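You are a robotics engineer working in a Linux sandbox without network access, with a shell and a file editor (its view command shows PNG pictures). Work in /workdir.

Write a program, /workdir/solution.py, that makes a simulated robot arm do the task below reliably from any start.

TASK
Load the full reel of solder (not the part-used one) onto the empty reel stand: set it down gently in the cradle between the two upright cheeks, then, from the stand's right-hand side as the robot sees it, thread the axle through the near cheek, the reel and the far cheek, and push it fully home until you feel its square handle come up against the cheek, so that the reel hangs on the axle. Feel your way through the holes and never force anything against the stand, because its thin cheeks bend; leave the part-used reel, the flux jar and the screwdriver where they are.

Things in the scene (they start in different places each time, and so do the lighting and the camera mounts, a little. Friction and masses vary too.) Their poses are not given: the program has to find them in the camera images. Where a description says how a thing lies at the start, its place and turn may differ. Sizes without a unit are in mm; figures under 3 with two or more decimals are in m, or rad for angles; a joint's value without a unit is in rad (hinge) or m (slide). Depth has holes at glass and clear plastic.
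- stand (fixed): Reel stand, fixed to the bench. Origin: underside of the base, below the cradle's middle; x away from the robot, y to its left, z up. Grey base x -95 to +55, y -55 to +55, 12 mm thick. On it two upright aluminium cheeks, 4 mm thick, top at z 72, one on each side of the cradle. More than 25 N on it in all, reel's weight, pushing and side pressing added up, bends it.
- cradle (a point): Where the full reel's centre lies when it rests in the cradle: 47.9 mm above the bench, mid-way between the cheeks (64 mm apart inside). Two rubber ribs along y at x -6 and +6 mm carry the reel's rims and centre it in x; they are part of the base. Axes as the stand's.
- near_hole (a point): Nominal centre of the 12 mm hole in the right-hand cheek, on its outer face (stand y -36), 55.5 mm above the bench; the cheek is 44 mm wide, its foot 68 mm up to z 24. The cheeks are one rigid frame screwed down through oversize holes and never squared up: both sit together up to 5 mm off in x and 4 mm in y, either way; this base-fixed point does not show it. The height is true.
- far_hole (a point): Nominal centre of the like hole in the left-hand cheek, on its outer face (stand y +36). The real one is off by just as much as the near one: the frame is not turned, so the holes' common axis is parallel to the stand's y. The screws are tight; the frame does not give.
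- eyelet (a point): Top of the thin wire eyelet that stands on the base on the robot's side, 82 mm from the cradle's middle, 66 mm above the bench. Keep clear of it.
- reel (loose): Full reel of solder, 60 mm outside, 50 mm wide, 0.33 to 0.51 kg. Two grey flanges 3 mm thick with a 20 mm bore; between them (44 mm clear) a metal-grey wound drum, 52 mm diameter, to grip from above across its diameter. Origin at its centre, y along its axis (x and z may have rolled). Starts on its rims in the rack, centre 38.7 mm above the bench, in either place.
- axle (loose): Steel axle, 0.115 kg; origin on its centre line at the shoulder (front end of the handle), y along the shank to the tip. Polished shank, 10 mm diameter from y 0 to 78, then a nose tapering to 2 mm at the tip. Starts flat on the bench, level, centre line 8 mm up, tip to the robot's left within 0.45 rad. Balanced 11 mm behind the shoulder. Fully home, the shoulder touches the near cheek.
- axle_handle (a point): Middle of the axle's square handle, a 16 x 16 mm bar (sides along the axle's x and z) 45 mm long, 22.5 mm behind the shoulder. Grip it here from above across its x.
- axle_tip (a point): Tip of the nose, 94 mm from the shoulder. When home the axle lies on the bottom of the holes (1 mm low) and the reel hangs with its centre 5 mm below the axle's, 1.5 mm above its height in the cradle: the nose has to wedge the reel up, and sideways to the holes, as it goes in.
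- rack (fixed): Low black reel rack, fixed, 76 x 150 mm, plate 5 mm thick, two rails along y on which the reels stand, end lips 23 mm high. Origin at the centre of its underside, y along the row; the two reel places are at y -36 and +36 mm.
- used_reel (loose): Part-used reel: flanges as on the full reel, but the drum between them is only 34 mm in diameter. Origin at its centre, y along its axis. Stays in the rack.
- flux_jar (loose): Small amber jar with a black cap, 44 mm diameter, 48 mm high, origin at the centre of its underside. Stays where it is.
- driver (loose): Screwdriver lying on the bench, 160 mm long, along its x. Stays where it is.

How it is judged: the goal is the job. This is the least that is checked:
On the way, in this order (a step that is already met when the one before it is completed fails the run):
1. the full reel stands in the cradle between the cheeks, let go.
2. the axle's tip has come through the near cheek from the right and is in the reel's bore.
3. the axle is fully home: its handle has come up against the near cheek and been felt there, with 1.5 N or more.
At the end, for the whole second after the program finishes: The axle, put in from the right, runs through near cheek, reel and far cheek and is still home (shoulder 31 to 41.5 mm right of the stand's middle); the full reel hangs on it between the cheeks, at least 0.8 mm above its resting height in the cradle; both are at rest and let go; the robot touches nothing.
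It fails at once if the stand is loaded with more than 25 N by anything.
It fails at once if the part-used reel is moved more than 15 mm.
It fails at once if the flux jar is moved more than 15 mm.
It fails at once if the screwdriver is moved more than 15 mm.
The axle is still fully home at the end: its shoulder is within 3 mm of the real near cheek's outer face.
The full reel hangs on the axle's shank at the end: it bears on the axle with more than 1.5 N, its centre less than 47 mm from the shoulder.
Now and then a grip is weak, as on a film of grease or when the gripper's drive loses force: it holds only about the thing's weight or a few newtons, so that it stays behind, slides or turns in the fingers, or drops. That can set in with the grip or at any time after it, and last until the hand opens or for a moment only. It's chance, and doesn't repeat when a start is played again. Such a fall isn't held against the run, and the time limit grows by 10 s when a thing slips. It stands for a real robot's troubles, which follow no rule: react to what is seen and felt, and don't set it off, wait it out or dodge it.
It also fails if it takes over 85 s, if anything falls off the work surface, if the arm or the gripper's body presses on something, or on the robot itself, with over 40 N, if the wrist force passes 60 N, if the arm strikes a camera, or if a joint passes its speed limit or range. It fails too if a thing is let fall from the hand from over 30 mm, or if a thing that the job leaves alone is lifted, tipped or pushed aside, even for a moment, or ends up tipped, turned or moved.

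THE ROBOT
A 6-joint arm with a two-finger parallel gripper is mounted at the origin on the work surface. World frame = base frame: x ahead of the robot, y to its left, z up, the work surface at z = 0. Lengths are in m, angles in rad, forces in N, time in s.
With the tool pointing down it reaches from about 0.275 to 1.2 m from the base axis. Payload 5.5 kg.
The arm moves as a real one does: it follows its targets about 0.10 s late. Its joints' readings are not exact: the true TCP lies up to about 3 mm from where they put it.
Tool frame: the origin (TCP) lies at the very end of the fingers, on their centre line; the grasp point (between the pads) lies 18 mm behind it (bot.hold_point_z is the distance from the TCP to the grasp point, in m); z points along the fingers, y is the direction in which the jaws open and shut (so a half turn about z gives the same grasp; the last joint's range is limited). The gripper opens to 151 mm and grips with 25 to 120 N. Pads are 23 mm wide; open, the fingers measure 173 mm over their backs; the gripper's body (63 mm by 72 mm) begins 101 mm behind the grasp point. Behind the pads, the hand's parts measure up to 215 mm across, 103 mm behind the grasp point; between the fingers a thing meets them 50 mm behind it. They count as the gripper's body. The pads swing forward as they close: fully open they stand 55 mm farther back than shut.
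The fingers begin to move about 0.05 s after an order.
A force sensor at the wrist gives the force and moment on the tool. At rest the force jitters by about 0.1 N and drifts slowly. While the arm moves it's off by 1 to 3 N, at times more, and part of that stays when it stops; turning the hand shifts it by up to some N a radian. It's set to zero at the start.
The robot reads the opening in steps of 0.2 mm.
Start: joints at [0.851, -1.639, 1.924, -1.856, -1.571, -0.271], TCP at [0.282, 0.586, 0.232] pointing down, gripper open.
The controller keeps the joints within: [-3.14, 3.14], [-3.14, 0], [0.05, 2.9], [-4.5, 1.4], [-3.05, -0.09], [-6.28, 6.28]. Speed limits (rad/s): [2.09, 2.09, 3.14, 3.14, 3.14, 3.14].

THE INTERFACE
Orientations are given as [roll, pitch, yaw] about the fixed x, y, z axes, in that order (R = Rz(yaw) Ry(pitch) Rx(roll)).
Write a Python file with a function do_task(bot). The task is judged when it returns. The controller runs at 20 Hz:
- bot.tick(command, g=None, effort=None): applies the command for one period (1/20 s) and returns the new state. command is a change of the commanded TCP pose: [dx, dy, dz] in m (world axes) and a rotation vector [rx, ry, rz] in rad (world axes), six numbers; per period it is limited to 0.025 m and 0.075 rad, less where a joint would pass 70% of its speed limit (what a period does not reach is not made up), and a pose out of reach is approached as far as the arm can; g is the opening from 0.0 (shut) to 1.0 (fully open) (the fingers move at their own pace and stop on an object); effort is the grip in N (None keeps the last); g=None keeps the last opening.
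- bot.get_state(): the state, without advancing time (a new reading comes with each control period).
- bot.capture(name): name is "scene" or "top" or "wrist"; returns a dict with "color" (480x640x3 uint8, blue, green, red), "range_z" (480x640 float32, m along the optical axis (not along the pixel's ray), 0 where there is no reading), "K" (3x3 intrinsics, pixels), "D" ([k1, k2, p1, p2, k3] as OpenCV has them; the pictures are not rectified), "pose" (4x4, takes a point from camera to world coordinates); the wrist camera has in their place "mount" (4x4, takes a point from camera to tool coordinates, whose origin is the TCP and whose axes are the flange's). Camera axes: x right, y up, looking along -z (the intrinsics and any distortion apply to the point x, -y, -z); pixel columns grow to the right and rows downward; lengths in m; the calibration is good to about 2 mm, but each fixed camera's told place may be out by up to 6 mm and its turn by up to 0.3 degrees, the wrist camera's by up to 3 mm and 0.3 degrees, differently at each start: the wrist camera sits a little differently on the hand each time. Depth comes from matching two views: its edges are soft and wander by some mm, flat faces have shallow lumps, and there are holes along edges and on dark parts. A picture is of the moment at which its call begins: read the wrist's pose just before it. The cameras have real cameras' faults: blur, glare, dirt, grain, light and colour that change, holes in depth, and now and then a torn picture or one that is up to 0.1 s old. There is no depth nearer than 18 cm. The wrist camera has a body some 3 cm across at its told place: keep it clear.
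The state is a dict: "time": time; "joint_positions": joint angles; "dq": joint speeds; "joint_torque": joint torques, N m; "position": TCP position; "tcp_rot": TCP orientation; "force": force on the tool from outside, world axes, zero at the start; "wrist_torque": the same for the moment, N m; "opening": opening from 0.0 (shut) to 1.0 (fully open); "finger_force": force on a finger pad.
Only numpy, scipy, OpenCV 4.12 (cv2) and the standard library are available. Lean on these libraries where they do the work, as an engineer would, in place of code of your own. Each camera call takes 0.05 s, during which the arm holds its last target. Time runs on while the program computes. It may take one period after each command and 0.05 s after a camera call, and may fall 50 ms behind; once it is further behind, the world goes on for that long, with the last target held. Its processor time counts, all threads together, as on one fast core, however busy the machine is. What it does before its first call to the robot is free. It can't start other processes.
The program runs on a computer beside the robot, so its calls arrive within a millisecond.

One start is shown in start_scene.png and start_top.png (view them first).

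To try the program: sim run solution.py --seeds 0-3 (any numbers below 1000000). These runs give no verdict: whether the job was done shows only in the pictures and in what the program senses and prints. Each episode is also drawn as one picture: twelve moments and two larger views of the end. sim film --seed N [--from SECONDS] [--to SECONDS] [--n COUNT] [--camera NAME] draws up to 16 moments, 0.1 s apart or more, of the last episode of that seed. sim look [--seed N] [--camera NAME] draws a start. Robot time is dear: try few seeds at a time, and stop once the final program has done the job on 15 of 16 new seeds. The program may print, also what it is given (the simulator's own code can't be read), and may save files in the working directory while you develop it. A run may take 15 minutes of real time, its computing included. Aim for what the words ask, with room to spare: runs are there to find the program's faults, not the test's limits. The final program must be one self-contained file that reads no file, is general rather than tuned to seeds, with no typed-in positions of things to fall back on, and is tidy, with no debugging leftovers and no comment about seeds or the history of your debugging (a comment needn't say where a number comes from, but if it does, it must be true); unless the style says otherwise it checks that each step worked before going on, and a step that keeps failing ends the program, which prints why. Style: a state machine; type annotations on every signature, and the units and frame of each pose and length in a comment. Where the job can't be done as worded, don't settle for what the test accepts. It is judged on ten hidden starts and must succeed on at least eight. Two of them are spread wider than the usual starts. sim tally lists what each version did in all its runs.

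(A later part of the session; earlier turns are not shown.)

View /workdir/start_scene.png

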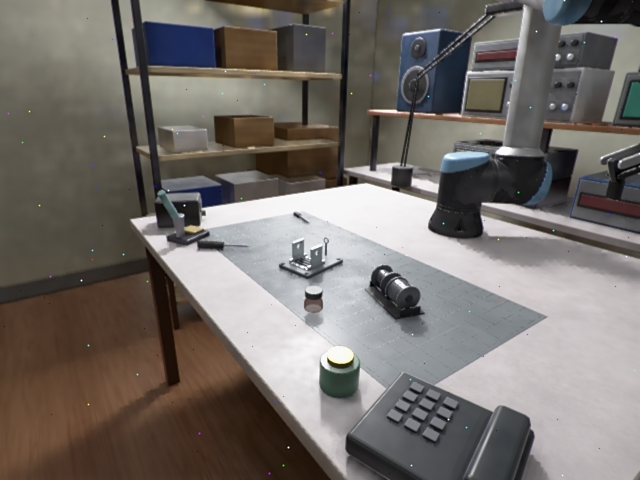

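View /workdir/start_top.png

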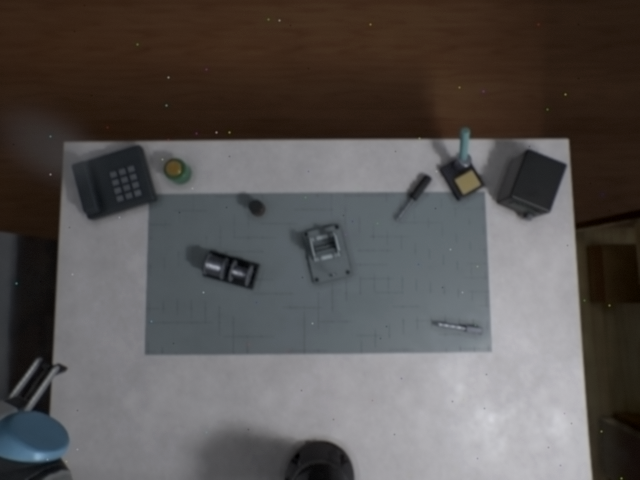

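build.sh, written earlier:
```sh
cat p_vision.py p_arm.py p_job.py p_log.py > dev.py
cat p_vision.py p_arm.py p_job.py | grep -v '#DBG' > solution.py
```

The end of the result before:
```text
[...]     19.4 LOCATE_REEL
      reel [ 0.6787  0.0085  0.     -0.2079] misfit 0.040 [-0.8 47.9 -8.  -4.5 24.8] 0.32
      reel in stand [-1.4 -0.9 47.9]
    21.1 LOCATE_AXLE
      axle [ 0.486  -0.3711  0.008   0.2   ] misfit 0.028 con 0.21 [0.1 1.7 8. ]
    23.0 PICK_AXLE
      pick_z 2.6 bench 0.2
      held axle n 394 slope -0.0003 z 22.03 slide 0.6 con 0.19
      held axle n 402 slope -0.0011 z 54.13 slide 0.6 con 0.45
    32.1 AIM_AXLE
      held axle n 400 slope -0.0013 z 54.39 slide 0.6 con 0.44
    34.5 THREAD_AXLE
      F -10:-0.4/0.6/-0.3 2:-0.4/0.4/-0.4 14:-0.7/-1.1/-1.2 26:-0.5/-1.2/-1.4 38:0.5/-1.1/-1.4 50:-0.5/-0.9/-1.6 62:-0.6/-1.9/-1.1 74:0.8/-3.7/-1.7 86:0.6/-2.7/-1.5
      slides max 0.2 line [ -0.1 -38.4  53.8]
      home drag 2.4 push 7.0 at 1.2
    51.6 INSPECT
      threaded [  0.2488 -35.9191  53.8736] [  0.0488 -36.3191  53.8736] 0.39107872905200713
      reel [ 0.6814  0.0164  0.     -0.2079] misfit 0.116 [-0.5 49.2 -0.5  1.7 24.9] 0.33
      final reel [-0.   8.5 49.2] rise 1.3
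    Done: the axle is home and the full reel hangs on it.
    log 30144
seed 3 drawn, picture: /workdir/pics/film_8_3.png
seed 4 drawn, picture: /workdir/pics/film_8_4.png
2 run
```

```bash
cd /workdir; sim run dev.py --seeds 5-10 > o1.txt; grep -E "^seed|peaks|next:|Done|Stopped|home drag|final reel|slid |slip|blocked|Error|cal |F -10|top 0|pick_z|log " o1.txt
```

```text
seed 5: ran (54.78 s, 0.97 s of it while the program computed)
  peaks (forces smoothed over 0.04 s; joint_speed as a share of its limit): {'wrist_N': 10.09, 'joint_speed': 0.44}
      top 0.09 0.11 0.10
      cal [-0.67 -0.02  2.55] 0.00016
      pick_z 2.7 bench 0.2
      F -10:-0.4/0.3/-0.2 2:-0.4/-0.4/0.3 14:-0.5/-1.0/-0.7 26:-0.5/-0.9/-1.3 38:-0.5/-0.6/-1.3 50:0.3/-1.2/-1.0 62:0.6/-1.4/-1.3 74:0.7/-2.5/-1.2 86:-0.3/-2.1/-1.1
      home drag 1.7 push 6.0 at 0.4
      final reel [ 0.2  8.3 49. ] rise 1.7
    Done: the axle is home and the full reel hangs on it.
    log 39041
seed 6: ran (54.86 s, 0.91 s of it while the program computed)
  peaks (forces smoothed over 0.04 s; joint_speed as a share of its limit): {'wrist_N': 7.61, 'joint_speed': 0.44}
      top 0.09 0.11 0.11
      cal [ 1.28 -0.19  1.48] 0.00032
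      pick_z 2.8 bench 4.0
      F -10:-0.4/0.4/-0.7 2:-0.5/-0.4/-0.8 14:-1.1/-0.9/-1.5 26:-0.5/-1.1/-1.5 38:-0.5/-0.9/-1.4 50:-0.5/-1.5/-1.1 62:-0.5/-1.5/-1.0 74:-0.5/-3.5/-1.3 86:-0.5/-1.9/-1.4
      home drag 1.7 push 6.5 at 1.1
      final reel [-0.3  8.3 49.2] rise 1.7
    Done: the axle is home and the full reel hangs on it.
    log 66208
seed 7: ran (53.56 s, 1.11 s of it while the program computed)
  peaks (forces smoothed over 0.04 s; joint_speed as a share of its limit): {'wrist_N': 7.95, 'joint_speed': 0.45}
      top 0.09 0.09 0.11
      cal [0.89 1.95 7.31] 0.00025
      pick_z 2.6 bench 2.4
      F -10:0.4/-0.3/0.3 2:-0.3/-0.7/-0.5 14:0.6/-1.1/-1.2 26:0.4/-1.3/-1.3 38:0.6/-1.0/-1.5 50:0.7/-1.5/-1.2 62:0.8/-1.5/-1.5 74:1.0/-2.9/-1.4 86:0.8/-1.9/-1.0
      home drag 1.6 push 5.9 at 0.7
      final reel [ 0.1  6.8 49. ] rise 1.5
    Done: the axle is home and the full reel hangs on it.
    log 25884
seed 8: ran (53.83 s, 1.02 s of it while the program computed)
  peaks (forces smoothed over 0.04 s; joint_speed as a share of its limit): {'wrist_N': 8.75, 'joint_speed': 0.44}
      top 0.09 0.11 0.13
      cal [1.93 2.23 1.99] 0.00015
      pick_z 2.8 bench 2.0
      F -10:0.6/-0.4/0.4 2:0.7/0.5/0.6 14:0.4/-0.8/-0.7 26:0.8/-1.1/-1.0 38:0.5/-0.7/-1.3 50:0.9/-1.1/-1.2 62:0.8/-1.2/-1.2 74:1.3/-2.6/-1.3 86:0.9/-1.5/-1.3
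      home drag 1.3 push 6.0 at 0.7
      final reel [ 0.1  8.3 49.1] rise 1.3
    Done: the axle is home and the full reel hangs on it.
    log 61041
seed 9: ran (53.68 s, 0.78 s of it while the program computed)
  peaks (forces smoothed over 0.04 s; joint_speed as a share of its limit): {'wrist_N': 13.77, 'joint_speed': 0.57}
      top 0.10 0.09 0.14
      cal [ 1.53 -0.38  3.73] 0.00035
      pick_z 2.5 bench 3.3
      F -10:0.3/-0.3/-0.4 2:0.4/0.4/-0.5 14:0.5/-1.2/-1.5 26:0.4/-1.0/-1.4 38:0.6/-0.8/-1.3 50:0.7/-1.0/-1.4 62:0.9/-1.7/-1.5 74:1.2/-3.5/-1.5 86:0.7/-2.5/-1.1
      home drag 2.0 push 6.4 at 0.7
      final reel [-0.   8.3 48.9] rise 1.6
    Done: the axle is home and the full reel hangs on it.
    log 39454
seed 10: ran (53.73 s, 0.98 s of it while the program computed)
  peaks (forces smoothed over 0.04 s; joint_speed as a share of its limit): {'wrist_N': 9.07, 'joint_speed': 0.55}
      top 0.12 0.07 0.09
      cal [3.13 2.48 4.62] 0.0002
      pick_z 2.5 bench 0.5
      F -10:0.7/-0.6/0.4 2:0.6/-0.5/0.3 14:0.4/-1.0/-1.5 26:0.7/-1.0/-1.4 38:0.6/-1.2/-1.5 50:0.6/-0.9/-1.2 62:0.8/-1.9/-1.1 74:1.1/-3.4/-1.5 86:0.5/-2.5/-1.2
      home drag 2.3 push 6.4 at 0.4
      final reel [-0.1  8.3 49.5] rise 2.0
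    Done: the axle is home and the full reel hangs on it.
    log 65895
seed 5 drawn, picture: /workdir/pics/film_14_5.png
seed 6 drawn, picture: /workdir/pics/film_14_6.png
seed 7 drawn, picture: /workdir/pics/film_14_7.png
seed 8 drawn, picture: /workdir/pics/film_14_8.png
seed 9 drawn, picture: /workdir/pics/film_14_9.png
seed 10 drawn, picture: /workdir/pics/film_14_10.png
```

```bash
cd /workdir; cat > p_fault.py <<'E'

import json as _js
_F=_js.load(open('/workdir/fault.json'));_now={}
def _wrap(name):
    f=getattr(Job,name)
    def g(self):
        _now.setdefault(name,self.arm.state['time']);return f(self)
    setattr(Job,name,g)
for _s in State:
    if _s is not State.DONE:_wrap(_s.name.lower())
_tick=_Log.tick
def _faulty(s,c,g=None,effort=None):
    st=s.b.get_state();t=st['time']
    if g is not None:s.g=g
    for f in _F:
        if f.get('over') or f['state'] not in _now or t<_now[f['state']]+f['at']:continue
        if 't0' not in f:f['t0']=t;f['o']=st['opening'];f['ff']=st['finger_force'];print('  >>> fault on %.1f'%t)
        if t>f['t0']+f['for'] or s.g*151>f['w']+5:
            f['over']=1;print('  >>> fault off %.1f'%t,st['finger_force']);return _tick(s,c,s.g,effort)
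        if 'N' in f and t>f['t0']+.15:f['w']+=np.clip(.025*(st['finger_force']-f['N']),-.1,.1)
        r=dict(_tick(s,c,f['w']/151,effort))
        if f.get('hide'):r['opening']=f['o'];r['finger_force']=f['ff']
        return r
    return _tick(s,c,g,effort)
_Log.tick=_faulty
E
echo 'cat dev.py p_fault.py > devf.py' >> build.sh; sh build.sh
cat > f.sh <<'E'
echo "$2" > fault.json; sim run devf.py --seeds $1 | grep -vE "  stand \[|  cal |  top |SURVEY|MEASURE_ST"
E
sh f.sh 11 '[{"state":"carry_reel","at":1.2,"for":0.3,"w":55},{"state":"thread_axle","at":10,"for":99,"w":15.5,"N":0.8,"hide":1}]'
sh f.sh 12 '[{"state":"thread_axle","at":2.5,"for":99,"w":15.6,"N":0.45,"hide":1}]'
```

```text
seed 11: ran (83.1 s, 1.25 s of it while the program computed)
  peaks (forces smoothed over 0.04 s; joint_speed as a share of its limit): {'wrist_N': 8.97, 'joint_speed': 0.46}
  printed:
    6.5 CHOOSE_REEL
      reel [0.4583 0.3308 0.     0.07  ] misfit 0.122 [ 2.  38.7  0.1  8.  16.5] 0.31
      reel [0.4547 0.4027 0.     0.07  ] misfit 0.030 [ 0.3 38.6 -6.8 -4.4 25.4] 0.32
    8.0 PICK_REEL
      room 0.031 931
      weight [ 0.1  0.1 -3.9] 49.4
    12.4 CARRY_REEL
      >>> fault on 13.6
      slip in carry 0.0549187400530504 0.0
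      >>> fault off 14.0 0.0
    14.3 s: the reel slipped out of the hand; next: SEARCH_REEL
    14.3 SEARCH_REEL
      search [ 0.536  0.22   0.    -0.07 ] 0.028982307761907578
    16.1 LOCATE_REEL
      reel [ 0.5368  0.2177  0.     -0.07  ] misfit 0.036 [ 0.3 30.2 -7.4  5.7 25. ] 0.32
      reel in stand [  7.  115.   30.2]
      reel [ 0.5378  0.217   0.     -0.0774] misfit 0.030 [-0.8 30.2 12.2  2.4 24.9] 0.31
    18.3 PICK_REEL
      room 0.026 875
      weight [ 0.3  0.  -4. ] 49.6
    22.6 CARRY_REEL
    24.2 SEAT_REEL
      held reel [-0.  -0.1 21.3] 0.012
      seated after 4.1 [-0.6  0.1  3.3]
    28.5 LOCATE_REEL
      reel [ 0.5027  0.1097  0.     -0.2342] misfit 0.056 [-0.1 48.   6.1  3.7 24.9] 0.31
      reel in stand [-1.3  2.  48. ]
    30.3 LOCATE_AXLE
      axle [ 0.4347 -0.3944  0.008  -0.44  ] misfit 0.021 con 0.11 [0.3 0.5 8. ]
    32.5 PICK_AXLE
      pick_z 2.5 bench 0.6
    38.9 s: the grip on the axle did not hold; next: LOCATE_AXLE
    38.9 LOCATE_AXLE
      axle [ 0.4346 -0.3942  0.008  -0.455 ] misfit 0.020 con 0.19 [ 0.8 -0.2  8. ]
    40.7 PICK_AXLE
    44.8 s: the grip on the axle did not hold; next: LOCATE_AXLE
    44.8 LOCATE_AXLE
      axle [ 0.4345 -0.394   0.008  -0.47  ] misfit 0.021 con 0.21 [ 0.8 -0.2  8. ]
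    46.6 PICK_AXLE
      held axle n 402 slope 0.0004 z 22.15 slide 0.2 con 0.28
      held axle n 402 slope -0.0017 z 54.67 slide 0.4 con 0.34
    54.0 AIM_AXLE
      held axle n 402 slope -0.0070 z 54.33 slide 0.4 con 0.34
    56.2 THREAD_AXLE
      >>> fault on 66.2
      slid -3.8 at 78.0 [-0.5 -1.8  0.7]
    69.7 s: the axle slides in the fingers; next: INSPECT
    69.7 INSPECT
      >>> fault off 69.9 0.7652492076158524
      threaded [ -0.3676 -52.5259  55.1657] [ -0.3676 -52.0259  55.1657] 0.37654873642804465
    71.7 s: the handle is 16 mm off the cheek; next: REGRIP_AXLE
    71.7 REGRIP_AXLE
    75.5 THREAD_AXLE
      F 74:-1.1/-3.1/3.6 86:-0.7/-2.3/0.3
      slides max 3.8 line [ -0.2 -38.5  54.6]
      home drag 2.1 push 6.8 at 0.5
    79.5 INSPECT
      threaded [  0.3007 -36.1668  54.0694] [ -0.0993 -36.3668  54.0694] 0.3652476553808907
      reel [ 0.5021  0.12    0.     -0.2342] misfit 0.123 [-0.2 49.2 -8.4  3.6 25.2] 0.32
      final reel [ 0.   8.5 49.2] rise 1.2
    Done: the axle is home and the full reel hangs on it.
    log 36050
seed 11 drawn, picture: /workdir/pics/film_15_11.png
1 run
seed 12: ran (63.55 s, 2.4 s of it while the program computed)
  peaks (forces smoothed over 0.04 s; joint_speed as a share of its limit): {'wrist_N': 10.85, 'joint_speed': 0.44}
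  printed:
    7.0 CHOOSE_REEL
      reel [0.6253 0.144  0.     0.21  ] misfit 0.121 [ 2.6 38.9  7.2  6.3 16.2] 0.27
      reel [0.6117 0.216  0.     0.21  ] misfit 0.028 [ 0.6 39.  11.   3.9 24.9] 0.32
    8.4 PICK_REEL
      room 0.032 934
      weight [-0.3  0.5 -4.6] 49.4
    12.8 CARRY_REEL
    14.7 SEAT_REEL
      held reel [ 0.  -0.4 24.3] -0.000
      seated after 4.3 [-1.3  0.4  3.9]
    19.1 LOCATE_REEL
      reel [ 0.6269 -0.0351  0.     -0.1601] misfit 0.044 [-0.7 47.3  7.3  1.2 25.6] 0.31
      reel in stand [-1.1 -2.3 47.3]
    20.9 LOCATE_AXLE
      axle [ 0.421  -0.3491  0.008   0.035 ] misfit 0.024 con 0.29 [0.3 1.6 8. ]
    22.7 PICK_AXLE
      pick_z 2.4 bench 3.4
      held axle n 410 slope -0.0026 z 22.11 slide 0.0 con 0.67
      held axle n 418 slope 0.0003 z 54.11 slide -0.2 con 0.58
    31.8 AIM_AXLE
      held axle n 419 slope -0.0008 z 54.45 slide -0.2 con 0.62
    34.1 THREAD_AXLE
      >>> fault on 36.6
      slid 7.4 at 15.7 [0.4 0.1 1. ]
    37.2 s: the axle slides in the fingers; next: WITHDRAW_AXLE
    37.2 WITHDRAW_AXLE
      slid 3.8 at 12.1 [-0.5  0.3  1.1]
      slid 4.6 at 11.9 [-0.1  0.2  1.5]
      slid 3.8 at 10.9 [-0.1  0.   1.4]
    39.1 s: the axle does not come back out; next: INSPECT
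    39.1 INSPECT
      >>> fault off 39.3 0.0
    41.1 s: the axle is not in the stand; next: SEARCH_AXLE
    41.1 SEARCH_AXLE
      search [ 0.604 -0.164  0.    -0.14 ] 0.2480076104402542
    43.6 LOCATE_AXLE
      no axle 0.31197115778923035
    45.5 s: the axle is not where it was expected; next: SEARCH_AXLE
    45.5 SEARCH_AXLE
      search [ 0.604 -0.164  0.    -0.14 ] 0.2239922434091568
    48.0 LOCATE_AXLE
      no axle 0.31505897641181946
    50.0 s: the axle is not where it was expected; next: SEARCH_AXLE
    50.0 SEARCH_AXLE
      search [ 0.604 -0.164  0.    -0.14 ] 0.25562864542007446
    52.5 LOCATE_AXLE
      no axle 0.3069193363189697
    54.5 s: the axle is not where it was expected; next: SEARCH_AXLE
    54.5 SEARCH_AXLE
      search [ 0.604 -0.164  0.    -0.14 ] 0.2608954608440399
    57.0 LOCATE_AXLE
      no axle 0.31003332138061523
    59.0 s: the axle is not where it was expected; next: SEARCH_AXLE
    59.0 SEARCH_AXLE
      search [ 0.604 -0.164  0.    -0.14 ] 0.2518715262413025
    Stopped: LOCATE_AXLE was tried 5 times without success.
    log 48676
seed 12 drawn, picture: /workdir/pics/film_16_12.png
1 run
```

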